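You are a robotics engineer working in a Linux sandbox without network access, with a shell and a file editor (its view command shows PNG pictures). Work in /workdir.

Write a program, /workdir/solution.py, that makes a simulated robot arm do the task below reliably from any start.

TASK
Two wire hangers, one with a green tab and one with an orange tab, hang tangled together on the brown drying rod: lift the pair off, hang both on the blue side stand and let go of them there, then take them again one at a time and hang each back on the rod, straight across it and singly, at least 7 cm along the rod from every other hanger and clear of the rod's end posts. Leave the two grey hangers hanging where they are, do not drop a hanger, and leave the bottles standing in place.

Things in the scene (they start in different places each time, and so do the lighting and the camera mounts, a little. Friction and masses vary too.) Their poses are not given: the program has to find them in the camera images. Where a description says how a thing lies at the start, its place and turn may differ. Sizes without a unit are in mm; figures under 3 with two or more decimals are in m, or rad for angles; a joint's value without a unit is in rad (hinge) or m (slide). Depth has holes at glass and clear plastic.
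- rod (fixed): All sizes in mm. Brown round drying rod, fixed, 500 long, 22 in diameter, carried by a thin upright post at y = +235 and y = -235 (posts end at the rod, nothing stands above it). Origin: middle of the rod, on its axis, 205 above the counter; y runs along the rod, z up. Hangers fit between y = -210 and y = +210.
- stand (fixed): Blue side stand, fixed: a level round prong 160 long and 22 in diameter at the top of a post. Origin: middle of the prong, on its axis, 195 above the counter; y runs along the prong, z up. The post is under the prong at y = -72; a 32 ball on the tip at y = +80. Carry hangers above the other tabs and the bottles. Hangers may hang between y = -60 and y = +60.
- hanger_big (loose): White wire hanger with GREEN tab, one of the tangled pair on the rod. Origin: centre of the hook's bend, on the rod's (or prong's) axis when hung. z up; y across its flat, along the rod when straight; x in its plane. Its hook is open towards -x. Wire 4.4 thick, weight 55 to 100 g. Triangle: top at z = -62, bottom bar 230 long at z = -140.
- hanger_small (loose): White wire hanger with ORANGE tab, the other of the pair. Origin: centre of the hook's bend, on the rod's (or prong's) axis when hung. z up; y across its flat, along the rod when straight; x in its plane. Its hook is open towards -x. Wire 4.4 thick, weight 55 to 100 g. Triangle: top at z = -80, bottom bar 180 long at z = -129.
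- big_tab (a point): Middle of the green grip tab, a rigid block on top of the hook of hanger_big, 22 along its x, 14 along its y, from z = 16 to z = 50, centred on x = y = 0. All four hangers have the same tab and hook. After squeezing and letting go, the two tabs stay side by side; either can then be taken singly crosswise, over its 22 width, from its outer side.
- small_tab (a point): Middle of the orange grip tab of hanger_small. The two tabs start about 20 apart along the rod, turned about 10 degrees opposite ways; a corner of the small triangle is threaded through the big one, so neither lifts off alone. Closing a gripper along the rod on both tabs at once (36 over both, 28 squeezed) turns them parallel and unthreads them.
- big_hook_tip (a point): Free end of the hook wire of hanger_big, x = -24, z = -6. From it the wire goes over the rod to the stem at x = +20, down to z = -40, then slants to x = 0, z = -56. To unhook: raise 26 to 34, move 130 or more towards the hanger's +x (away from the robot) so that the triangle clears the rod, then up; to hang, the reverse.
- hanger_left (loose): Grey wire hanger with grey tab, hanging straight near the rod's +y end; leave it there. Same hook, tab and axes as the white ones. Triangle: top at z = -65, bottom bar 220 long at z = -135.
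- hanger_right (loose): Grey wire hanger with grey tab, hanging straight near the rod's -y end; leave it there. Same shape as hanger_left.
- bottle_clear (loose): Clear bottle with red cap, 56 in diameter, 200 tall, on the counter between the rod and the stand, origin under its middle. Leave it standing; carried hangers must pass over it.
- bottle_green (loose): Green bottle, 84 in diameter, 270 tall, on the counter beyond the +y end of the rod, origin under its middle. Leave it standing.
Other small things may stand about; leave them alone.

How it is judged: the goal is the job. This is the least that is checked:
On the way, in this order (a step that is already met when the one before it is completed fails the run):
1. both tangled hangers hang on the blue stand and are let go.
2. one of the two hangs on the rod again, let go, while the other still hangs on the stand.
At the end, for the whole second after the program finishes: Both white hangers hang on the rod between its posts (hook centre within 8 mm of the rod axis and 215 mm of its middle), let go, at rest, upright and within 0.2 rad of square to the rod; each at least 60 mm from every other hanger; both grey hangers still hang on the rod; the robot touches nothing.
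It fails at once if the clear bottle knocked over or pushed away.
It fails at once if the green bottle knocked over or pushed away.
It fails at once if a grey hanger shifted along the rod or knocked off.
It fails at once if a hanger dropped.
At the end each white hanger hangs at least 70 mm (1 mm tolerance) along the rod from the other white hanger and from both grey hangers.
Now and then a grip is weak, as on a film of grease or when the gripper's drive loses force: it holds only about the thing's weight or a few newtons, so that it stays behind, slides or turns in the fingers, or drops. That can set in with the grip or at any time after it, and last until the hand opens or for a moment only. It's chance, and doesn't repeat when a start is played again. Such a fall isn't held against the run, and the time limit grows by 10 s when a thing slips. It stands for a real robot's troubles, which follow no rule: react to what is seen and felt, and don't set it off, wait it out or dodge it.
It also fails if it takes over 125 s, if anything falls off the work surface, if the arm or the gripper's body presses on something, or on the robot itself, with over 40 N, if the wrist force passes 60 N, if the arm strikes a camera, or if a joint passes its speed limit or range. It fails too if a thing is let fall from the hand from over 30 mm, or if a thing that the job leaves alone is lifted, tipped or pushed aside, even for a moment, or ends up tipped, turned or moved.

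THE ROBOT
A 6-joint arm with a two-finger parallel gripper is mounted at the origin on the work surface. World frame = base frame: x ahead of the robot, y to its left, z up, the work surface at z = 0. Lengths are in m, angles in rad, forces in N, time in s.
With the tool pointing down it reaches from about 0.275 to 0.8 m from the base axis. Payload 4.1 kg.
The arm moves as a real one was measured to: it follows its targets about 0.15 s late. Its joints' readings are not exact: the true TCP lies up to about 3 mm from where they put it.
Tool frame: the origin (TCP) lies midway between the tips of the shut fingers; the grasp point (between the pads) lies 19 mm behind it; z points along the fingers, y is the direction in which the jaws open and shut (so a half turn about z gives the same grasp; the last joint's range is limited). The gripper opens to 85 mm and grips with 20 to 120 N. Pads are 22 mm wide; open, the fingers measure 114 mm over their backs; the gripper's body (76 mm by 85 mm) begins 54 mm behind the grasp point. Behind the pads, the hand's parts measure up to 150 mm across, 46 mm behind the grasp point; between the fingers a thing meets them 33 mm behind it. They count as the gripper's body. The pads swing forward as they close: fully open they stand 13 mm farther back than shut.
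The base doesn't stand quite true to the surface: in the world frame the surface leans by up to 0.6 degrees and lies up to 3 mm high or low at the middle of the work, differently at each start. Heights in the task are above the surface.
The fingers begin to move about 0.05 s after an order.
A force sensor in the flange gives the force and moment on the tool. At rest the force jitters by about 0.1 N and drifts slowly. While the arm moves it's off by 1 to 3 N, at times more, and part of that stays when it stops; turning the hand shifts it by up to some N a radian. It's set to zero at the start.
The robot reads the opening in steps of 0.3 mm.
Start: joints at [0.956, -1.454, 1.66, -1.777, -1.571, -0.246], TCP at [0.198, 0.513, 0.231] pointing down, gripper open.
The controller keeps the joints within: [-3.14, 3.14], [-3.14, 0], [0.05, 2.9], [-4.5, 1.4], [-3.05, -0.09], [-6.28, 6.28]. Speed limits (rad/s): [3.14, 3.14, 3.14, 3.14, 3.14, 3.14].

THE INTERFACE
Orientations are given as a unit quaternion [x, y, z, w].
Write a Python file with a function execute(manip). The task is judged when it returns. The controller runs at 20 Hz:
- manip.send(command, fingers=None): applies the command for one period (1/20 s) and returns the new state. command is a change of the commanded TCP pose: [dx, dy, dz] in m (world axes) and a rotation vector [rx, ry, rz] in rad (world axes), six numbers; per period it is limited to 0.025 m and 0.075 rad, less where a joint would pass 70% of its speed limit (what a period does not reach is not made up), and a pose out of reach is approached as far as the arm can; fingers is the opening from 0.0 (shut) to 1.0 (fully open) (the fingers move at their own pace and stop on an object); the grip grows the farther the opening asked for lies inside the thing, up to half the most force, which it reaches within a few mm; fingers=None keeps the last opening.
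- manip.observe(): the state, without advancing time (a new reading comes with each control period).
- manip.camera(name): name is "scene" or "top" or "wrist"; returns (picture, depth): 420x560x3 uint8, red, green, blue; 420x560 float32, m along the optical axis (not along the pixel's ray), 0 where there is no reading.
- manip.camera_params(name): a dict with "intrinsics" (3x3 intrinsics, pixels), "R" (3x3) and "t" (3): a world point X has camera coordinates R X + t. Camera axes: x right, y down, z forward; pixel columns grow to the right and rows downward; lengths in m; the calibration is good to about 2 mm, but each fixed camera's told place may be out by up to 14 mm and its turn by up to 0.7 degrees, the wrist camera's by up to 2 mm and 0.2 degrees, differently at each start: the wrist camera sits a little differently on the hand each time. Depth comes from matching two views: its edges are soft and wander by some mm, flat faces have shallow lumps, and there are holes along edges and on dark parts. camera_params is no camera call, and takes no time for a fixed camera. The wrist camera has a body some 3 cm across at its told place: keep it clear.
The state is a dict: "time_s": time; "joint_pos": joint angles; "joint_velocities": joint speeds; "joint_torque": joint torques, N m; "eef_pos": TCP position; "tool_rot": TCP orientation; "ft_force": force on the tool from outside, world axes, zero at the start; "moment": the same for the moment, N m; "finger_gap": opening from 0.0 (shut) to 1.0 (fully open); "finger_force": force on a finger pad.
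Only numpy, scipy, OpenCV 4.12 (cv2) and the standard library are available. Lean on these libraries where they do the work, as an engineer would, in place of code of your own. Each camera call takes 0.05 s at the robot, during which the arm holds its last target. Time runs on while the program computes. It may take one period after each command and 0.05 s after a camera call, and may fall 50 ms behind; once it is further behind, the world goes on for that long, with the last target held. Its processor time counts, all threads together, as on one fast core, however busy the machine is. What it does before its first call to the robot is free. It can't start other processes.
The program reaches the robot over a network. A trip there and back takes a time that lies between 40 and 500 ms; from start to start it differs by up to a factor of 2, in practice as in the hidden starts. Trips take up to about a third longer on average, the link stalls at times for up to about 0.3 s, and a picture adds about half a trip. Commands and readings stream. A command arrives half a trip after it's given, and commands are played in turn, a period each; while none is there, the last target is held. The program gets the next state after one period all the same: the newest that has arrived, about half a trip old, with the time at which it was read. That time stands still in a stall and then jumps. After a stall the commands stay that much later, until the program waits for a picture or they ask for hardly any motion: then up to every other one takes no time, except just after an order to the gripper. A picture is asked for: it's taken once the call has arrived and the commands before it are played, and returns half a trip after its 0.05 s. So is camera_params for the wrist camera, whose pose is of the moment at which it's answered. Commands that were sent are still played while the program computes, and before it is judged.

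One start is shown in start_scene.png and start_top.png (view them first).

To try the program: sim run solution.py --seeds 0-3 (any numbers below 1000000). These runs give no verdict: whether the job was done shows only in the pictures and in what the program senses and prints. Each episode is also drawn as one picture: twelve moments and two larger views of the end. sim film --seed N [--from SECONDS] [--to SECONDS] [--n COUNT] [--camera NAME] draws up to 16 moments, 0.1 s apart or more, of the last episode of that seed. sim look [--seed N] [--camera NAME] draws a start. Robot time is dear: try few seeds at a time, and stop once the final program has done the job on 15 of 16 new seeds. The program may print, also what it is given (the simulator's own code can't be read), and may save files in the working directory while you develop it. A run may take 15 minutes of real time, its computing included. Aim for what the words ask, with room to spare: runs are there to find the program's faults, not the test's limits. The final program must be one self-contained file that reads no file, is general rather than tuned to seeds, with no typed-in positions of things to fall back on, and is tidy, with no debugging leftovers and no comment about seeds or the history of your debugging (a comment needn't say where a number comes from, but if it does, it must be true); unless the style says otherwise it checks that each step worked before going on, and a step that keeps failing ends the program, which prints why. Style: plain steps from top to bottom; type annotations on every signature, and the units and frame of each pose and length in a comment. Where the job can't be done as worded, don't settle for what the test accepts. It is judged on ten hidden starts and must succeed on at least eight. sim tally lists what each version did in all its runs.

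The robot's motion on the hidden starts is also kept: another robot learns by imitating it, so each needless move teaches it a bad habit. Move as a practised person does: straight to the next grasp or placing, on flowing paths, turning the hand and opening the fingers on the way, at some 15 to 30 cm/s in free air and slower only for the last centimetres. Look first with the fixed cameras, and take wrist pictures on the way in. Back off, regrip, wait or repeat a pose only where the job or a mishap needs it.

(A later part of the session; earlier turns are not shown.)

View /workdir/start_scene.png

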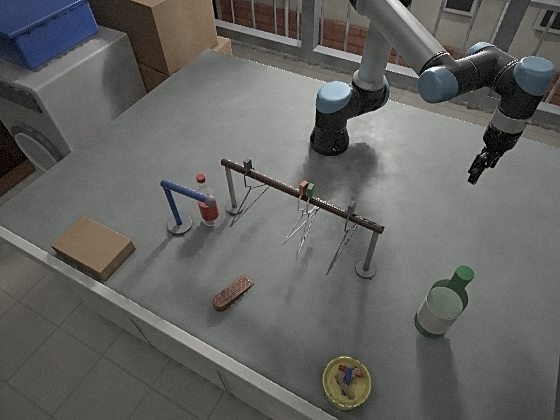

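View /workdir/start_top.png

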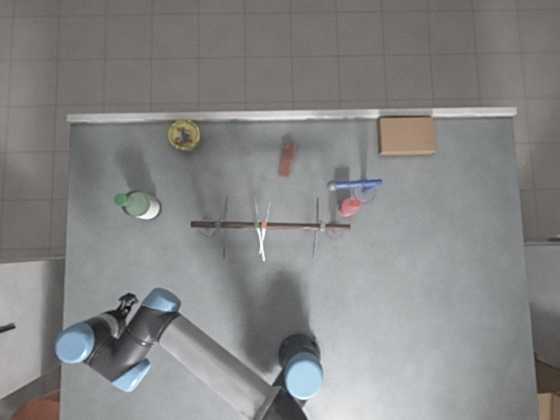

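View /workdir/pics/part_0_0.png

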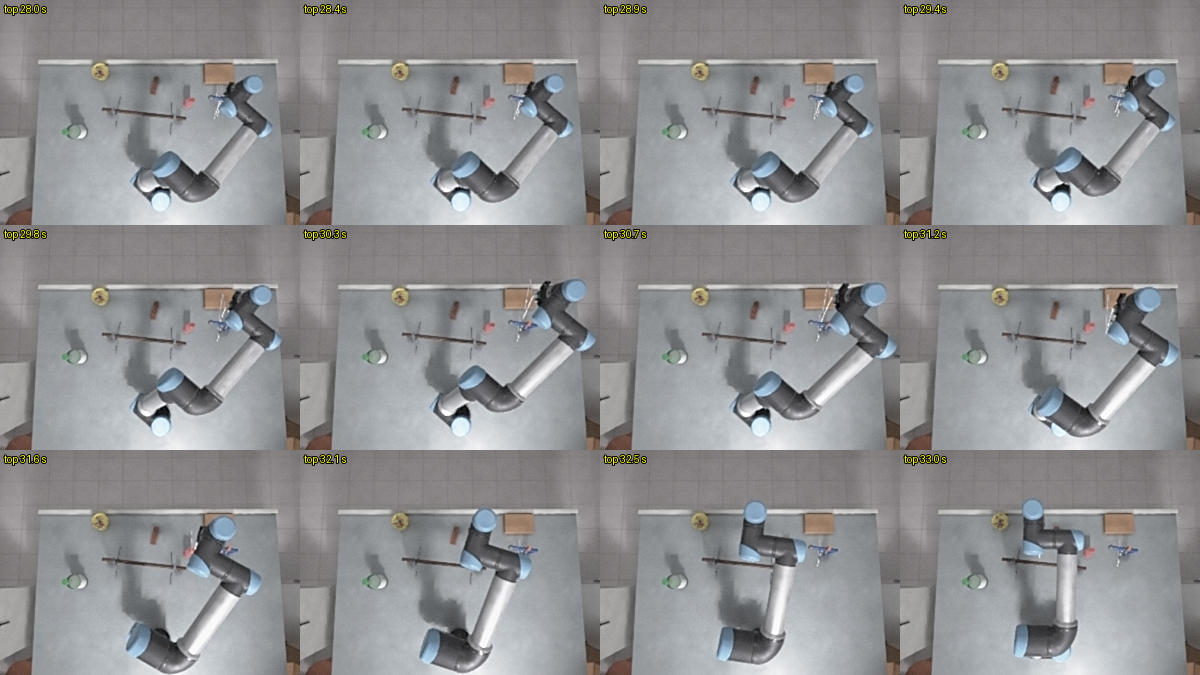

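```bash
cd /workdir; cat > solution.py <<'E'
"""Move two tangled hangers from the rod to the stand, then hang them back singly.

Units are m, rad, N and s. A pose is a 4x4 matrix, in the world frame unless its comment says otherwise.
Bar frame (rod or prong): origin on the axis, y along it, x across it away from the robot, z up.
Hanger frame: origin at the centre of the hook; it equals a bar frame when the hanger hangs straight.
A grip is the pose of the tool in the frame of the hanger it holds.
"""
from dataclasses import dataclass
from typing import Any

import cv2
import numpy as np
from scipy.optimize import least_squares
from scipy.spatial.transform import Rotation

Array = np.ndarray
Waypoint = tuple[Array, float]  # tool pose (world), speed on the way to it (m/s)

# The things (m).
BAR_RADIUS = 0.011
ROD_HEIGHT = 0.205  # axis above the counter
PRONG_HEIGHT = 0.195  # axis above the counter
TAB_CENTRE = np.array([0.0, 0.0, 0.033])  # hanger frame
TAB_HALF = np.array([0.011, 0.007, 0.017])  # half sizes, hanger frame
TABS = ("green", "orange")
SPACING = 0.070  # least distance between hangers along the rod

# The robot.
PERIOD = 0.05  # s
FULL_OPENING = 0.085  # m
SHOULDER = np.array([0.0, 0.0, 0.1625])  # m, world
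TOOL_LENGTH = 0.273  # m, from the wrist's centre to the TCP along tool z
WRIST_SIDE, WRIST_AHEAD = 0.1333, 0.0997  # m, the wrist centre's offsets from the end of the forearm
REACH = 0.78  # m, from the shoulder to the end of the forearm, with the elbow still well bent
FAST, MEDIUM, SLOW = 0.27, 0.15, 0.07  # m/s
TURN_RATE = 1.35  # rad/s

# The handling (m, bar frame).
GRIP_HEIGHT = 0.019  # TCP above the hook's centre
VIEW_HEIGHT = 0.050  # tool above its grasp pose for the picture on the way in
HOOK_LIFT = (0.002, 0.0, 0.029)  # hook's centre, raised just enough to pass over the bar
HOOK_FREE = (0.060, 0.0, 0.036)  # hook's centre, hook clear of the bar
CORNER_LOW = (0.150, 0.0, 0.110)  # hook's centre, triangle's corner beside and below the bar
CORNER_HIGH = (0.150, 0.0, 0.175)  # hook's centre, triangle's corner beside and above the bar
CARRY_HEIGHT = 0.220  # hook's centre above the rod: the triangle passes over tabs and bottle
RELEASE_HEIGHT = 0.002  # hook's centre above the bar's axis when it is let go
PAIR_OPENING, SINGLE_OPENING = 0.060, 0.050
TRIES = 4


class Failure(Exception):
    """A step cannot be done; the message says why."""


class Dropped(Exception):
    """The fingers have lost what they held."""


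# ---------------------------------------------------------------- geometry

def pose(position: Any = (0.0, 0.0, 0.0), rotvec: Any = (0.0, 0.0, 0.0)) -> Array:
    """Pose from a position (m) and a rotation vector (rad), both in the parent frame."""
    matrix = np.eye(4)
    matrix[:3, :3] = Rotation.from_rotvec(rotvec).as_matrix()
    matrix[:3, 3] = position
    return matrix


def inverse(frame: Array) -> Array:
    return np.linalg.inv(frame)


def rotation(frame: Array) -> Rotation:
    return Rotation.from_matrix(frame[:3, :3])


def into(frame: Array, points: Array) -> Array:
    """World points (m) expressed in a frame."""
    return (points - frame[:3, 3]) @ frame[:3, :3]


def along(bar: Array, y: float) -> Array:
    """The bar frame moved y (m) along the bar."""
    return bar @ pose((0.0, y, 0.0))


def raised(frame: Array, height: float) -> Array:
    """The pose moved up by height (m, world z)."""
    return pose((0.0, 0.0, height)) @ frame


def top_grip(yaw: float, y: float = 0.0) -> Array:
    """Grip on a tab from above, the tool turned by yaw (rad) and shifted by y (m, hanger frame)."""
    return pose((0.0, y, GRIP_HEIGHT), (0.0, 0.0, yaw)) @ pose(rotvec=(np.pi, 0.0, 0.0))


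def stretch(tool: Array) -> float:
    """Distance (m) from the shoulder to the end of the forearm for a tool pose that points about down."""
    wrist = tool[:3, 3] - TOOL_LENGTH * tool[:3, 2] - SHOULDER
    ahead = np.sqrt(max(wrist[0] ** 2 + wrist[1] ** 2 - WRIST_SIDE ** 2, 0.0))
    return float(np.hypot(ahead - WRIST_AHEAD, wrist[2]))


# ---------------------------------------------------------------- the robot

@dataclass
class View:
    """One picture."""
    hsv: Array  # OpenCV's hue, saturation and value per pixel
    points: Array  # m, world, per pixel; NaN where there is no depth
    tool: Array  # tool pose (world) when it was taken


class Robot:
    """Flowing tool motion, the fingers and the cameras."""

    def __init__(self, manip: Any) -> None:
        self.manip = manip
        self.target = self.tool()  # commanded tool pose, world
        params = manip.camera_params("wrist")
        self.wrist_intrinsics = params["intrinsics"]
        self.wrist_mount = inverse(self.target) @ self.camera_pose(params)  # camera pose, tool frame

    @staticmethod
    def camera_pose(params: dict) -> Array:
        """Pose (world) of a camera."""
        return inverse(pose(params["t"], Rotation.from_matrix(params["R"]).as_rotvec()))

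    def tool(self) -> Array:
        """Measured tool pose (world)."""
        state = self.manip.observe()
        return pose(state["eef_pos"], Rotation.from_quat(state["tool_rot"]).as_rotvec())

    def gap(self) -> float:
        """Measured opening (m)."""
        return self.manip.observe()["finger_gap"] * FULL_OPENING

    def hold(self, periods: int, opening: float | None = None) -> None:
        """Keep the arm's target for some periods, with an opening (m) for the fingers if given."""
        for _ in range(periods):
            self.manip.send(np.zeros(6), None if opening is None else opening / FULL_OPENING)
            opening = None

    def move(self, path: list[Waypoint], opening: float | None = None, width: float = 0.0) -> None:
        """Pass through the waypoints in one motion with rounded corners, setting the opening (m) on the way.

        If a thing of the given width (m) is carried and the fingers lose it, brake and raise Dropped.
        """
        poses = [self.target] + [tool for tool, _ in path]
        times, steps = [0.0], [np.zeros(6)]
        for start, (end, speed) in zip(poses, path):
            shift = end[:3, 3] - start[:3, 3]
            turn = (rotation(end) * rotation(start).inv()).as_rotvec()
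            times.append(times[-1] + max(np.linalg.norm(shift) / speed, np.linalg.norm(turn) / TURN_RATE, 1e-3))
            steps.append(np.r_[shift, (rotation(end) * rotation(self.target).inv()).as_rotvec()])
            steps[-1][:3] += steps[-2][:3]
        ticks = np.arange(0.0, times[-1] + PERIOD, PERIOD)
        window = np.hanning(10)[1:-1] / np.hanning(10).sum()
        course = np.column_stack([np.cumsum(np.convolve(np.diff(np.interp(ticks, times, axis)), window))
                                  for axis in np.transpose(steps)])
        origin = self.target
        for offset in course:
            tool = pose(origin[:3, 3] + offset[:3], (Rotation.from_rotvec(offset[3:]) * rotation(origin)).as_rotvec())
            command = np.r_[tool[:3, 3] - self.target[:3, 3], (rotation(tool) * rotation(self.target).inv()).as_rotvec()]
            self.manip.send(command, None if opening is None else opening / FULL_OPENING)
            self.target, opening = tool, None
            if self.gap() < width - 0.005:
                self.brake(command)
                raise Dropped

    def brake(self, command: Array) -> None:
        """Come to rest from the last command (m and rad per period, world axes)."""
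        for share in (0.75, 0.5, 0.25):
            self.manip.send(share * command)
            self.target = pose(self.target[:3, 3] + share * command[:3],
                               (Rotation.from_rotvec(share * command[3:]) * rotation(self.target)).as_rotvec())

    def close(self) -> float:
        """Shut the fingers until they stand still; return the opening (m)."""
        start = self.gap()
        self.hold(1, 0.0)
        for _ in range(40):
            before = self.manip.observe()
            self.hold(1)
            after = self.manip.observe()
            still = after["time_s"] > before["time_s"] and abs(after["finger_gap"] - before["finger_gap"]) < 0.005
            if still and self.gap() < start - 0.005:
                break
        return self.gap()

    def let_go(self, opening: float) -> None:
        """Let the arm arrive, then open the fingers to an opening (m)."""
        self.hold(3)
        self.hold(4, opening)

    def look(self, name: str = "wrist") -> View:
        """Take a picture; for the wrist camera the lagging arm first comes to rest."""
        if name == "wrist":
            self.hold(3)
        picture, depth = self.manip.camera(name)
        tool = self.tool()
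        if name == "wrist":
            intrinsics, camera = self.wrist_intrinsics, tool @ self.wrist_mount
        else:
            params = self.manip.camera_params(name)
            intrinsics, camera = params["intrinsics"], self.camera_pose(params)
        rows, columns = np.indices(depth.shape, dtype=np.float32)
        rays = np.dstack([(columns - intrinsics[0, 2]) / intrinsics[0, 0],
                          (rows - intrinsics[1, 2]) / intrinsics[1, 1], np.ones_like(depth)])
        points = cv2.transform((rays * np.where(depth > 0, depth, np.nan)[..., None]).astype(np.float32), camera[:3])
        return View(cv2.cvtColor(picture, cv2.COLOR_RGB2HSV), points, tool)


# ---------------------------------------------------------------- seeing

@dataclass
class Scene:
    """Where the job is done; the bar frames are refined by each wrist picture."""
    rod: Array  # bar frame (world) where the pair hangs at the start
    stand: Array  # bar frame (world) where the pair is to hang
    greys: tuple[float, float]  # m, y of the grey hangers in the rod's frame


def coloured(view: View, colour: str) -> Array:
    """Mask of the pixels that have a colour and a depth."""
    hue, saturation, value = cv2.split(view.hsv)
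    if colour == "green":
        mask = (hue > 45) & (hue < 88) & (saturation > 60) & (value > 15)
    elif colour == "orange":
        mask = (hue > 4) & (hue < 22) & (saturation > 90) & (value > 40)
    elif colour == "brown":
        mask = ((hue < 22) | (hue > 172)) & (saturation > 35)
    else:
        mask = (hue > 98) & (hue < 125) & (saturation > 65)
    return mask & np.isfinite(view.points[..., 2])


def thinned(points: Array, count: int) -> Array:
    """At most about count of the points, evenly taken."""
    return points[::len(points) // count + 1].astype(float)


def bar_from_above(points: Array, name: str) -> tuple[Array, float]:
    """Bar frame (world) in the middle of the points (m, world) on a bar's top, and their half length (m)."""
    if len(points) < 40:
        raise Failure(f"the {name} is not seen from above")
    dx, dy, x, y = cv2.fitLine(np.float32(points[:, :2] * 1000), cv2.DIST_WELSCH, 12.0, 0.01, 0.001).ravel()
    bar = pose((x / 1000, y / 1000, np.median(points[:, 2]) - 0.8 * BAR_RADIUS), (0.0, 0.0, np.arctan(-dx / dy)))
    local = into(bar, points)
    low, high = np.percentile(local[np.abs(local[:, 0]) < 1.5 * BAR_RADIUS, 1], [1, 99])
    return along(bar, (low + high) / 2), (high - low) / 2


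def heights(view: View) -> Array:
    """Height (m) above the counter per pixel; NaN outside the arm's working area."""
    x, y, z = np.moveaxis(view.points, -1, 0)
    area = (x > 0.1) & (np.hypot(x, y) > 0.25) & (np.hypot(x, y) < 0.95)
    low = thinned(view.points[area & (np.abs(z) < 0.04)], 1500)
    plane = least_squares(lambda p: low[:, :2] @ p[:2] + p[2] - low[:, 2], np.zeros(3), loss="soft_l1", f_scale=0.002).x
    return np.where(area, z - plane[0] * x - plane[1] * y - plane[2], np.nan)


def survey(view: View) -> Scene:
    """Find the rod, the hangers on it and the stand in the top camera's picture."""
    height = heights(view)
    rod, half = bar_from_above(view.points[coloured(view, "brown") & (np.abs(height - ROD_HEIGHT - 0.008) < 0.015)], "rod")
    stand, _ = bar_from_above(view.points[coloured(view, "blue") & (np.abs(height - PRONG_HEIGHT - 0.008) < 0.015)], "stand")
    stand = along(stand, 0.008)  # the ball hides the last 16 mm of the blue prong

    # The tabs are the bumps on the rod: a grey one near each end and the pair between them.
    bumps = into(rod, view.points[np.abs(height - ROD_HEIGHT - 0.045) < 0.020])
    ys = np.sort(bumps[(np.abs(bumps[:, 0]) < 0.025) & (np.abs(bumps[:, 1]) < min(half, 0.24)), 1])
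    groups = [float(group.mean()) for group in np.split(ys, np.flatnonzero(np.diff(ys) > 0.025) + 1) if len(group) > 3]
    if len(groups) != 3:
        raise Failure(f"expected two grey hangers and the pair on the rod, but saw {len(groups)} groups of tabs")

    # On the prong, keep 60 mm from whatever stands in the hangers' way beside its tip.
    tall = into(stand, view.points[(height > 0.06) & (height < 0.30)])
    beside = tall[(np.abs(tall[:, 0]) > 0.045) & (np.abs(tall[:, 0] - 0.07) < 0.22) & (tall[:, 1] > -0.04), 1]
    place = float(np.clip(np.min(beside, initial=1.0) - 0.060, -0.040, -0.015))
    return Scene(along(rod, groups[1]), along(stand, place), (groups[0] - groups[1], groups[2] - groups[1]))


def find_bar(view: View, guess: Array, colour: str) -> Array:
    """Bar frame (world) next to a guess, from a cylinder fitted to a wrist picture."""
    local = into(guess, view.points[coloured(view, colour)])
    x, y, z = thinned(local[np.all(np.abs(local) < (0.04, 0.12, 0.03), axis=1)], 1200).T
    if len(x) < 200:
        raise Failure(f"the {colour} bar is not in the wrist picture")
    fit = least_squares(lambda p: np.hypot(x - p[0] + p[2] * y, z - p[1] - p[3] * y) - BAR_RADIUS,
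                        [np.median(x), np.median(z) - 0.8 * BAR_RADIUS, 0.0, 0.0], loss="cauchy", f_scale=0.001)
    if np.median(np.abs(fit.fun)) > 0.002:
        raise Failure(f"the {colour} bar does not look round in the wrist picture")
    return guess @ pose((fit.x[0], 0.0, fit.x[1]), (0.0, 0.0, fit.x[2]))


def tab_points(view: View, colour: str, centre: Array, radius: float, rod: Array) -> Array:
    """Points (m, world) of the largest patch of a tab's colour within radius (m) of centre (m, world)."""
    mask = coloured(view, colour)
    points = view.points[mask]
    off_rod = np.linalg.norm(into(rod, points)[:, ::2], axis=1) > BAR_RADIUS + 0.004
    mask[mask] = off_rod & (np.linalg.norm(points - centre, axis=1) < radius)
    _, labels, stats, _ = cv2.connectedComponentsWithStats(mask.astype(np.uint8))
    if len(stats) < 2:
        return np.empty((0, 3))
    return view.points[labels == 1 + np.argmax(stats[1:, cv2.CC_STAT_AREA])]


def find_hanger(view: View, colour: str, guess: Array, rod: Array, radius: float = 0.06) -> Array | None:
    """Pose (world) of a hanger whose tab is within radius (m) of a guessed pose's, from a box fitted to the tab."""
    centre = guess @ pose(TAB_CENTRE)
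    points = tab_points(view, colour, centre[:3, 3], radius, rod)
    if len(points) < 150:
        return None
    local = into(centre, thinned(points, 500))
    top = local[local[:, 2] > np.percentile(local[:, 2], 95) - 0.003]
    start = np.r_[np.median(top, axis=0) - (0.0, 0.0, TAB_HALF[2]), np.zeros(3)]

    def misfit(p: Array) -> Array:
        outside = np.abs((local - p[:3]) @ Rotation.from_rotvec(p[3:]).as_matrix()) - TAB_HALF
        distance = np.linalg.norm(np.maximum(outside, 0.0), axis=1) + np.minimum(outside.max(axis=1), 0.0)
        return np.r_[distance, 0.2 * (p[:3] - start[:3]), 0.01 * p[3:]]

    fit = least_squares(misfit, start, loss="soft_l1", f_scale=0.001, x_scale=[1, 1, 1, 50, 50, 50], max_nfev=20)
    return centre @ pose(fit.x[:3], fit.x[3:]) @ pose(-TAB_CENTRE)
E
cat > off.py <<'E'
import pickle,sys,time,numpy as np
from solution import *
np.set_printoptions(precision=1,suppress=True,linewidth=200)
class Fake:
    def __init__(s,d): s.d=d; s.i=-1
    def observe(s): return s.d['params'][0][2] if s.i<0 else s.d['pics'][s.i][3]
    def send(s,*a): pass
    def camera(s,n): return s.d['pics'][s.i][1:3]
    def camera_params(s,n): return [p for m,p,_ in s.d['params'] if m==n][0]
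def views(f):
    d=pickle.load(open(f,'rb'));F=Fake(d);r=Robot(F);out=[]
    for i,p in enumerate(d['pics']):
        F.i=i;v=r.look(p[0]);v.name=p[0];v.t=p[3]['time_s'];v.rgb=p[1];out.append(v)
    return out
def fmt(T): return '%s %s'%(T[:3,3]*1000,np.degrees(rotation(T).as_rotvec()))
if __name__=='__main__':
    V=views('data/r_2104167.pkl');t=time.process_time();sc=survey(V[0]);print(time.process_time()-t,fmt(sc.rod),fmt(sc.stand),sc.greys)
    for v in V[1:13]:
        st=v.tool[1,3]<-.1
        b=find_bar(v,sc.stand if st else sc.rod,'blue' if st else 'brown')
        if not st: sc.rod=b
        print(v.t,fmt(b))
        g=b.copy();g[:3,3]=v.tool[:3,3]-(0,0,.019)
        if v.t<4 or 24<v.t<25 or v.t>38: g=b
        for c in TABS:
            t=time.process_time();h=find_hanger(v,c,g,sc.rod)
            if h is not None: print('    ',c,fmt(inverse(g)@h),'%.3f'%(time.process_time()-t))
E
OMP_NUM_THREADS=1 python3 off.py
```

```text
0.018414396000000055 [508.9 140.7 213.1] [ 0.   0.  -6.8] [ 586.7 -391.6  198.3] [ 0.   0.  -7.4] (-0.21704785713828428, 0.13557185310489242)
3.725 [502.2 141.5 208.8] [ 0.   0.  -6.9]
     green [0.8 5.6 0.1] [0.9 0.1 9.1] 0.011
     orange [ -0.8 -15.9   0.1] [-0.6  1.4 -7.7] 0.010
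5.675 [502.  141.5 208.3] [ 0.   0.  -7.2]
     green [-0.4  9.8 -0.5] [0.1 0.5 9.3] 0.012
     orange [ -0.5 -10.2  -0.6] [ 0.4  0.6 -9.5] 0.010
11.9167 [501.8 141.5 208.7] [ 0.   0.  -7.2]
     green [-0.3  9.5 -0.2] [ 0.7 -0.4  3. ] 0.010
     orange [-0.2 -4.4 -0.2] [ 0.9 -0.   1.8] 0.011
13.4833 [501.6 141.6 208.9] [ 0.   0.  -7.1]
     green [-0.6 11.1 -0.2] [3.5 0.1 0.2] 0.012
     orange [-0.4 -4.8 -0.2] [0.5 0.4 1.6] 0.013
19.4667 [ 582.7 -391.1  195.4] [ 0.  0. -8.]
     green [ 0.3 12.3 -0.1] [ 4.6 -3.1  1.7] 0.015
     orange [ 1.  -4.7 -0.4] [ 0.3 -3.4  1.4] 0.011
21.4333 [ 583.2 -391.2  195.5] [ 0.  0. -8.]
     green [-0.5 11.3 -0.2] [ 3.9 -0.1 -0.9] 0.014
     orange [-0.7 -4.7 -0.3] [0.4 0.7 2.2] 0.014
24.4167 [ 583.3 -391.2  195.8] [ 0.   0.  -8.5]
     green [-0.7  3.7  0.1] [-0.6  0.7 -2. ] 0.010
     orange [ -1.2 -12.5   0.2] [-2.4  1.6  2.5] 0.017
26.2833 [ 583.8 -391.2  195.6] [ 0.   0.  -7.9]
     green [-0.6 -9.4 -0.2] [ 0.3  0.9 -0.6] 0.010
     orange [ -1.2 -29.9   0.7] [-7.   2.   0.5] 0.019
28.4167 [ 583.4 -391.2  195.8] [ 0.   0.  -8.1]
     green [ 3.6 -9.4 -0.5] [ 0.1 -1.1  1. ] 0.013
34.3917 [500.8 141.7 208.1] [ 0.   0.  -7.4]
     green [ 3.6 -8.7 -0.5] [ 1.2 -0.8  1.5] 0.013
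36.4917 [502.5 141.4 208.5] [ 0.   0.  -7.3]
     green [ 1.5 -9.  -0.6] [ 0.9 -0.1  0.7] 0.015
38.625 [501.  141.6 209.6] [ 0.   0.  -7.3]
     green [  0.4 -13.2  -0.1] [ 1.3 -0.9 -1.2] 0.013
```

```bash
cd /workdir; python3 - <<'E'
s=open('solution.py').read()
s=s.replace('''@dataclass
class Scene:
    """Where the job is done; the bar frames are refined by each wrist picture."""
    rod: Array  # bar frame (world) where the pair hangs at the start
    stand: Array  # bar frame (world) where the pair is to hang
''','''@dataclass
class Bar:
    """The rod or the stand's prong."""
    colour: str
    frame: Array  # bar frame (world), refined by each wrist picture


@dataclass
class Scene:
    """Where the job is done."""
    rod: Bar  # its origin is where the pair hangs at the start
    stand: Bar  # its origin is where the pair is to hang
''')
s=s.replace('''    return Scene(along(rod, groups[1]), along(stand, place), (groups[0] - groups[1], groups[2] - groups[1]))''','''    return Scene(Bar("brown", along(rod, groups[1])), Bar("blue", along(stand, place)),
                 (groups[0] - groups[1], groups[2] - groups[1]))''')
s+='''

# ---------------------------------------------------------------- paths

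def within_reach(bar: Array, position: Any, grip: Array) -> Array:
    """Tool pose (world) for a hanger at a position (m, bar frame), swung about the bar as far as reach demands."""
    for tilt in np.arange(0.0, 0.5, 0.02):
        tool = bar @ pose(rotvec=(0.0, -tilt, 0.0)) @ pose(position) @ grip
        if stretch(tool) < REACH:
            return tool
    raise Failure("the place beside the bar is out of reach")


def overhead(scene: Scene, start: Array, end: Array, share: float, grip: Array) -> Array:
    """Tool pose (world) at carrying height, a share of the way from one bar frame to another."""
    turn = (rotation(end) * rotation(start).inv()).as_rotvec()
    position = (1 - share) * (start @ pose(CORNER_HIGH))[:3, 3] + share * (end @ pose(CORNER_HIGH))[:3, 3]
    position[2] = scene.rod.frame[2, 3] + CARRY_HEIGHT
    tool = pose(position, (Rotation.from_rotvec(share * turn) * rotation(start)).as_rotvec()) @ grip
    while stretch(tool) > REACH:
        tool[:2, 3] *= 0.99
    return tool


def way_out(bar: Array, grip: Array) -> list[Waypoint]:
    """From just above a bar, out from it and up past it."""
    return [(within_reach(bar, HOOK_FREE, grip), MEDIUM), (within_reach(bar, CORNER_LOW, grip), FAST),
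            (within_reach(bar, CORNER_HIGH, grip), FAST)]


def way_in(bar: Array, grip: Array) -> list[Waypoint]:
    """Down past a bar and in, until the hook is about to pass over it."""
    return [(within_reach(bar, position, grip), FAST) for position in (CORNER_HIGH, CORNER_LOW, HOOK_FREE)]


# ---------------------------------------------------------------- the steps

@dataclass
class Load:
    """What the fingers hold."""
    colours: tuple[str, ...]
    grip: Array  # tool pose, hanger frame
    width: float  # m, opening of the fingers on it
    lifted_at: Array  # bar frame (world) above which it was raised


def feel_slip(robot: Robot, view: View, scene: Scene, load: Load) -> list[Array]:
    """Poses (world) of the held hangers, which can only slide and turn in the plane of the pads."""
    expected = view.tool @ inverse(load.grip)
    tab = (inverse(load.grip) @ pose(TAB_CENTRE))[:3, 3]  # m, tool frame
    hangers = []
    for colour in load.colours:
        seen = find_hanger(view, colour, expected, scene.rod.frame)
        if seen is None:
            raise Dropped
        slide = into(view.tool, (seen @ pose(TAB_CENTRE))[:3, 3]) - tab
        turn = (rotation(view.tool).inv() * rotation(seen) * rotation(load.grip)).as_rotvec()[1]
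        print(f"   {colour} slide {np.round(slide * 1000, 1)} turn {turn:.3f} t {robot.manip.observe()['time_s']:.1f} F {robot.manip.observe()['finger_force']:.0f}")
        slip = pose(tab + slide * (1, 0, 1), (0.0, turn if abs(turn) > 0.05 else 0.0, 0.0)) @ pose(-tab)
        hangers.append(view.tool @ slip @ inverse(load.grip))
    return hangers


def hanging(view: View, scene: Scene, bar: Bar, colours: tuple[str, ...]) -> dict[str, Array]:
    """Poses (bar frame) of those of the given hangers that hang on the bar."""
    found = {}
    for colour in colours:
        hanger = find_hanger(view, colour, bar.frame, scene.rod.frame, radius=0.2)
        if hanger is not None:
            local = inverse(bar.frame) @ hanger
            if np.hypot(local[0, 3], local[2, 3]) < 0.012:
                found[colour] = local
    return found


def take(robot: Robot, scene: Scene, bar: Bar, colours: tuple[str, ...], together: bool) -> Load:
    """From the viewing pose, grip the hangers on a bar together, or else the one nearest its +y end, and raise."""
    opening = PAIR_OPENING if together else SINGLE_OPENING
    for _ in range(TRIES):
        view = robot.look()
        before = bar.frame
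        bar.frame = find_bar(view, bar.frame, bar.colour)
        if together:  # what the top camera had wrong about the rod, it has wrong about the stand too
            scene.stand.frame = pose(bar.frame[:3, 3] - before[:3, 3]) @ scene.stand.frame
        found = hanging(view, scene, bar, colours)
        print("take", {c: (np.round(h[:3, 3] * 1000, 1), np.round(rotation(h).as_rotvec(), 2)) for c, h in found.items()})
        if len(found) < len(colours):
            raise Failure(f"not all of {colours} hang on the {bar.colour} bar")
        ys = {colour: (local @ pose(TAB_CENTRE))[1, 3] for colour, local in found.items()}
        if together:
            held, y, width, grip, aside = colours, np.mean(list(ys.values())), 4 * TAB_HALF[1], top_grip(np.pi), 0.0
        else:
            held = (max(ys, key=ys.get),)
            aside = 0.008 if len(colours) > 1 else 0.0  # m: the pads stay off the other tab
            y, width, grip = ys[held[0]], 2 * TAB_HALF[0], top_grip(np.pi / 2, aside)
        place = along(bar.frame, y)
        load = Load(held, grip, width, along(place, aside))

        robot.move([(raised(place @ grip, 0.030), MEDIUM), (place @ grip, SLOW)])
        gap = robot.close()
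        print(f"gap {gap * 1000:.1f}")
        drop = 0.0  # m by which the hand must come down again before it opens
        if abs(gap - width) < 0.003:
            robot.move([(load.lifted_at @ pose(HOOK_LIFT) @ grip, SLOW)])
            hangers = [inverse(load.lifted_at) @ hanger for hanger in feel_slip(robot, robot.look(), scene, load)]
            lift = min(hanger[2, 3] for hanger in hangers)
            if lift > HOOK_LIFT[2] - 0.004 and all(rotation(hanger).magnitude() < 0.12 for hanger in hangers):
                return load
            drop = max(lift - RELEASE_HEIGHT, 0.0)
            robot.move([(raised(robot.target, -drop), SLOW)])
        print(f"the grip on {' and '.join(held)} is not good: taking hold again")
        robot.let_go(opening)
        robot.move([(raised(place @ grip, VIEW_HEIGHT), MEDIUM)])
    raise Failure(f"no good grip on {' or '.join(colours)} in {TRIES} tries")


def carry(robot: Robot, scene: Scene, load: Load, end: Array) -> None:
    """Take the load off its bar and over the other things, up to a place (bar frame, world) on another bar."""
    across = [(overhead(scene, load.lifted_at, end, share, load.grip), FAST) for share in (0.2, 0.5, 0.8)]
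    robot.move(way_out(load.lifted_at, load.grip) + across + way_in(end, load.grip), width=load.width)


def hang(robot: Robot, scene: Scene, load: Load, bar: Bar, y: float) -> None:
    """Pass the hook over the bar at y (m, bar frame), lower it and let go, allowing for any slip in the fingers."""
    view = robot.look()
    bar.frame = find_bar(view, along(bar.frame, y), bar.colour) @ pose((0.0, -y, 0.0))
    hangers = feel_slip(robot, view, scene, load)
    grip = inverse(min(hangers, key=lambda hanger: hanger[2, 3])) @ view.tool
    place = along(bar.frame, y)
    robot.move([(place @ pose((0.035, 0.0, HOOK_LIFT[2])) @ grip, MEDIUM), (place @ pose(HOOK_LIFT) @ grip, 1.5 * SLOW),
                (raised(place @ grip, RELEASE_HEIGHT), SLOW)], width=load.width)
    robot.let_go(SINGLE_OPENING)


def do_job(robot: Robot) -> None:
    # 1. Find everything from above.
    scene = survey(robot.look("top"))
    rod, stand = scene.rod, scene.stand
    room = (scene.greys[1] - scene.greys[0]) / 3
    if room < SPACING + 0.005:
        raise Failure("the grey hangers leave too little room on the rod")
    slots = (scene.greys[1] - room, scene.greys[0] + room)  # m, y in the rod's frame, the far one first

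    # 2. Go to the pair, rising above the green bottle at once, and squeeze both tabs together.
    above_pair = raised(rod.frame @ top_grip(np.pi), VIEW_HEIGHT)
    start = robot.target
    risen = pose(0.7 * start[:3, 3] + 0.3 * above_pair[:3, 3],
                 (Rotation.from_rotvec(0.35 * (rotation(above_pair) * rotation(start).inv()).as_rotvec())
                  * rotation(start)).as_rotvec())
    risen[2, 3] = above_pair[2, 3] + 0.045
    robot.move([(risen, FAST), (above_pair, FAST)], PAIR_OPENING)
    load = take(robot, scene, rod, TABS, together=True)

    # 3. Hang both on the stand and let go.
    carry(robot, scene, load, stand.frame)
    hang(robot, scene, load, stand, 0.0)

    # 4. Take them one at a time and hang each in its own place on the rod.
    waiting = TABS
    for slot in slots:
        above_stand = raised(stand.frame @ top_grip(np.pi / 2), VIEW_HEIGHT)
        if waiting == TABS:
            robot.move([(raised(robot.target, 0.040), MEDIUM), (above_stand, MEDIUM)])
        else:
            clear = raised(robot.target, 0.045)
            over = pose(0.75 * clear[:3, 3] + 0.25 * above_stand[:3, 3] + (0.0, 0.0, 0.03), rotation(clear).as_rotvec())
            robot.move([(clear, MEDIUM), (over, FAST), (above_stand, FAST)])
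        load = take(robot, scene, stand, waiting, together=False)
        carry(robot, scene, load, along(rod.frame, slot))
        hang(robot, scene, load, rod, slot)
        waiting = tuple(colour for colour in waiting if colour not in load.colours)

    # 5. Rise clear and check that both hang straight and apart.
    robot.move([(raised(robot.target, 0.040), MEDIUM), (raised(along(rod.frame, slots[1] + 0.04) @ top_grip(np.pi / 2), 0.130), FAST)])
    view = robot.look()
    rod.frame = find_bar(view, rod.frame, rod.colour)
    found = hanging(view, scene, rod, TABS)
    print("end", {c: (np.round(h[:3, 3] * 1000, 1), np.round(rotation(h).as_rotvec(), 2)) for c, h in found.items()}, scene.greys)
    if len(found) < 2:
        raise Failure("not both hangers hang on the rod")
    if np.diff(np.sort([local[1, 3] for local in found.values()] + list(scene.greys))).min() < SPACING:
        raise Failure("the hangers hang too close together")
    print("done: both hangers hang singly on the rod")


def execute(manip: Any) -> None:
    robot = Robot(manip)
    try:
        do_job(robot)
    except Failure as reason:
        print(f"stopped: {reason}")
    except Dropped:
        print("dropped")
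        robot.hold(20); robot.look("top"); robot.look("scene"); robot.look()
'''
open('solution.py','w').write(s)
E
cat solution.py harness.py > dev.py; sim run dev.py --seeds 1-4
```

```text
seed 1: ran (37.88 s, 0.07 s of it while the program computed)
  peaks (forces smoothed over 0.04 s; joint_speed as a share of its limit): {'wrist_N': 5.3, 'joint_speed': 0.52}
  printed:
    take {'green': (array([  0.4, -12.7,   0.1]), array([0.  , 0.01, 0.14])), 'orange': (array([ -0.2, -32.9,   0.3]), array([ 0.01,  0.01, -0.19]))}
    gap 26.8
       green slide [0.1 7.3 0.3] turn 0.016 t 6.2 F 61
       orange slide [ 0.1 -6.9  0.4] turn 0.001 t 6.2 F 61
       green slide [0.1 6.9 0.5] turn 0.020 t 10.4 F 61
       orange slide [ 0.2 -6.8  0.5] turn -0.006 t 10.4 F 61
    take {'green': (array([-0.1,  6.5,  0.2]), array([0.01, 0.02, 0.02])), 'orange': (array([ -0.9, -10.5,   0.3]), array([-0.04,  0.03,  0.03]))}
    gap 20.7
       green slide [0.1 1.8 0.1] turn -0.003 t 17.2 F 60
       green slide [ 0.   1.3 -0. ] turn -0.006 t 21.6 F 59
    take {'orange': (array([ 0.6, -9.1,  0. ]), array([0.  , 0.  , 0.03]))}
    gap 21.0
       orange slide [1.1 1.2 0.3] turn 0.006 t 29.1 F 59
       orange slide [1.1 1.1 0.2] turn 0.010 t 33.2 F 59
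    end {'green': (array([-0.7, 83.7,  0.1]), array([ 0.  ,  0.03, -0.  ])), 'orange': (array([  0.3, -38.1,  -0. ]), array([-0.06,  0.01,  0.03]))} (-0.1555867310410611, 0.2011336454935802)
    done: both hangers hang singly on the rod
    log /workdir/data/r_2129037.pkl
seed 2: ran (43.89 s, 0.07 s of it while the program computed)
  peaks (forces smoothed over 0.04 s; joint_speed as a share of its limit): {'wrist_N': 10.38, 'joint_speed': 0.45}
  printed:
    take {'green': (array([0.7, 9.2, 0.1]), array([ 0.04, -0.02,  0.14])), 'orange': (array([  0.4, -13. ,   0. ]), array([ 0.01, -0.01, -0.2 ]))}
    gap 26.8
       green slide [0.7 8.5 0.6] turn 0.005 t 6.4 F 61
       orange slide [ 0.7 -5.4  0.8] turn -0.004 t 6.4 F 61
       green slide [0.7 9.1 0.6] turn 0.001 t 10.9 F 61
       orange slide [ 0.7 -5.1  1. ] turn -0.014 t 10.9 F 61
    take {'green': (array([-0.4,  5.6,  0.2]), array([ 0.01,  0.03, -0.  ])), 'orange': (array([-0.7, -9.6,  0. ]), array([-0.02,  0.02, -0.01]))}
    gap 21.0
       green slide [0.1 2.8 0.6] turn 0.008 t 17.8 F 59
       green slide [0.  0.  0.7] turn 0.004 t 22.4 F 59
    take {'orange': (array([ -0.3, -12. ,  -0.1]), array([0.  , 0.02, 0.03]))}
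    gap 21.0
       orange slide [ 2.4  1.4 28.9] turn 0.014 t 30.1 F 3
    the grip on orange is not good: taking hold again
    take {'orange': (array([-1.8, -8.9,  0.2]), array([0.01, 0.08, 0.02]))}
    gap 21.0
       orange slide [-0.2  3.2  1.6] turn 0.007 t 34.9 F 59
       orange slide [-0.3  0.6  1.6] turn 0.014 t 39.3 F 59
    end {'green': (array([-0.8, 32.4,  0.2]), array([0.05, 0.01, 0.01])), 'orange': (array([ -0.4, -68.8,  -0.6]), array([0.  , 0.01, 0.09]))} (-0.16902106181656015, 0.1299071273879664)
    done: both hangers hang singly on the rod
    log /workdir/data/r_2129987.pkl
seed 3: ran (43.68 s, 0.06 s of it while the program computed)
  peaks (forces smoothed over 0.04 s; joint_speed as a share of its limit): {'wrist_N': 11.36, 'joint_speed': 0.47}
  printed:
    take {'green': (array([ 0.4, -3. ,  0. ]), array([ 0.02, -0.  ,  0.13])), 'orange': (array([-0.1, 17.5,  0. ]), array([-0.  , -0.01, -0.17]))}
    gap 26.8
       green slide [ 0.4 -6.   0.6] turn -0.001 t 6.9 F 60
       orange slide [0.6 8.3 0.4] turn 0.001 t 6.9 F 60
       green slide [ 0.4 -5.7  0.6] turn 0.000 t 10.9 F 60
       orange slide [0.7 8.2 0.4] turn 0.001 t 10.9 F 60
    take {'green': (array([ -0.1, -14. ,   0.5]), array([-0.13,  0.02,  0.1 ])), 'orange': (array([-0.7,  7.4,  0.1]), array([0.  , 0.03, 0.01]))}
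    gap 20.7
       orange slide [-0.7 21.9 23.5] turn -0.474 t 18.0 F 0
    the grip on orange is not good: taking hold again
    take {'green': (array([ -1.3, -15.2,   0.4]), array([-0.11,  0.03,  0.06])), 'orange': (array([-0.4,  4.6, -0.1]), array([-0.01,  0.02, -0.02]))}
    gap 20.7
       orange slide [ 0.1 -0.9  1.1] turn 0.010 t 23.1 F 59
       orange slide [0.3 3.1 1. ] turn 0.018 t 27.4 F 59
    take {'green': (array([  0. , -11.2,  -0.3]), array([-0.01,  0.01, -0.01]))}
    gap 21.0
       green slide [1.5 2.9 0.5] turn -0.002 t 35.0 F 59
       green slide [1.5 3.2 0.4] turn -0.001 t 38.9 F 59
    end {'green': (array([ -1.3, -42.4,  -0.3]), array([ 0.02,  0.02, -0.01])), 'orange': (array([-0.6, 74.3,  0.3]), array([ 0.03,  0.01, -0.02]))} (-0.15977320881974771, 0.18891137347157078)
    done: both hangers hang singly on the rod
    log /workdir/data/r_2129992.pkl
seed 4: ran (41.27 s, 0.07 s of it while the program computed)
  peaks (forces smoothed over 0.04 s; joint_speed as a share of its limit): {'wrist_N': 8.91, 'joint_speed': 0.47}
  printed:
    take {'green': (array([-0.2,  5.6,  0.1]), array([0.01, 0.02, 0.19])), 'orange': (array([ -0.4, -15.3,   0.3]), array([-0.  ,  0.02, -0.22]))}
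    gap 27.1
       green slide [0.7 8.9 0.1] turn -0.003 t 7.0 F 61
       orange slide [ 0.8 -5.8  0.1] turn 0.003 t 7.0 F 61
       green slide [0.8 8.7 0.2] turn 0.001 t 11.7 F 61
       orange slide [ 0.7 -5.7  0.2] turn -0.005 t 11.7 F 61
    take {'green': (array([-0.5,  7.3,  0.3]), array([0.01, 0.02, 0.04])), 'orange': (array([-0.9, -9.9,  0.4]), array([-0.06,  0.02,  0.19]))}
    gap 21.0
       green slide [-0.3 -0.7  0. ] turn 0.012 t 18.9 F 59
       green slide [-0.2  2.2  0. ] turn 0.008 t 23.7 F 59
    take {'orange': (array([ 1.2, -9.2,  0.3]), array([ 0.  , -0.03,  0.03]))}
    gap 21.0
       orange slide [ 1.7  2.5 -0.2] turn 0.006 t 31.9 F 59
       orange slide [ 1.5  0.3 -0.2] turn 0.001 t 36.4 F 59
    end {'green': (array([-1.1, 60. ,  0.2]), array([0.01, 0.06, 0.04])), 'orange': (array([ -1.2, -50.1,   0.4]), array([-0.06,  0.07,  0.01]))} (-0.1554303726510823, 0.16595648550525458)
    done: both hangers hang singly on the rod
    log /workdir/data/r_2129324.pkl
seed 1 drawn, picture: /workdir/pics/film_7_1.png
seed 2 drawn, picture: /workdir/pics/film_7_2.png
seed 3 drawn, picture: /workdir/pics/film_7_3.png
seed 4 drawn, picture: /workdir/pics/film_7_4.png
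4 run
```

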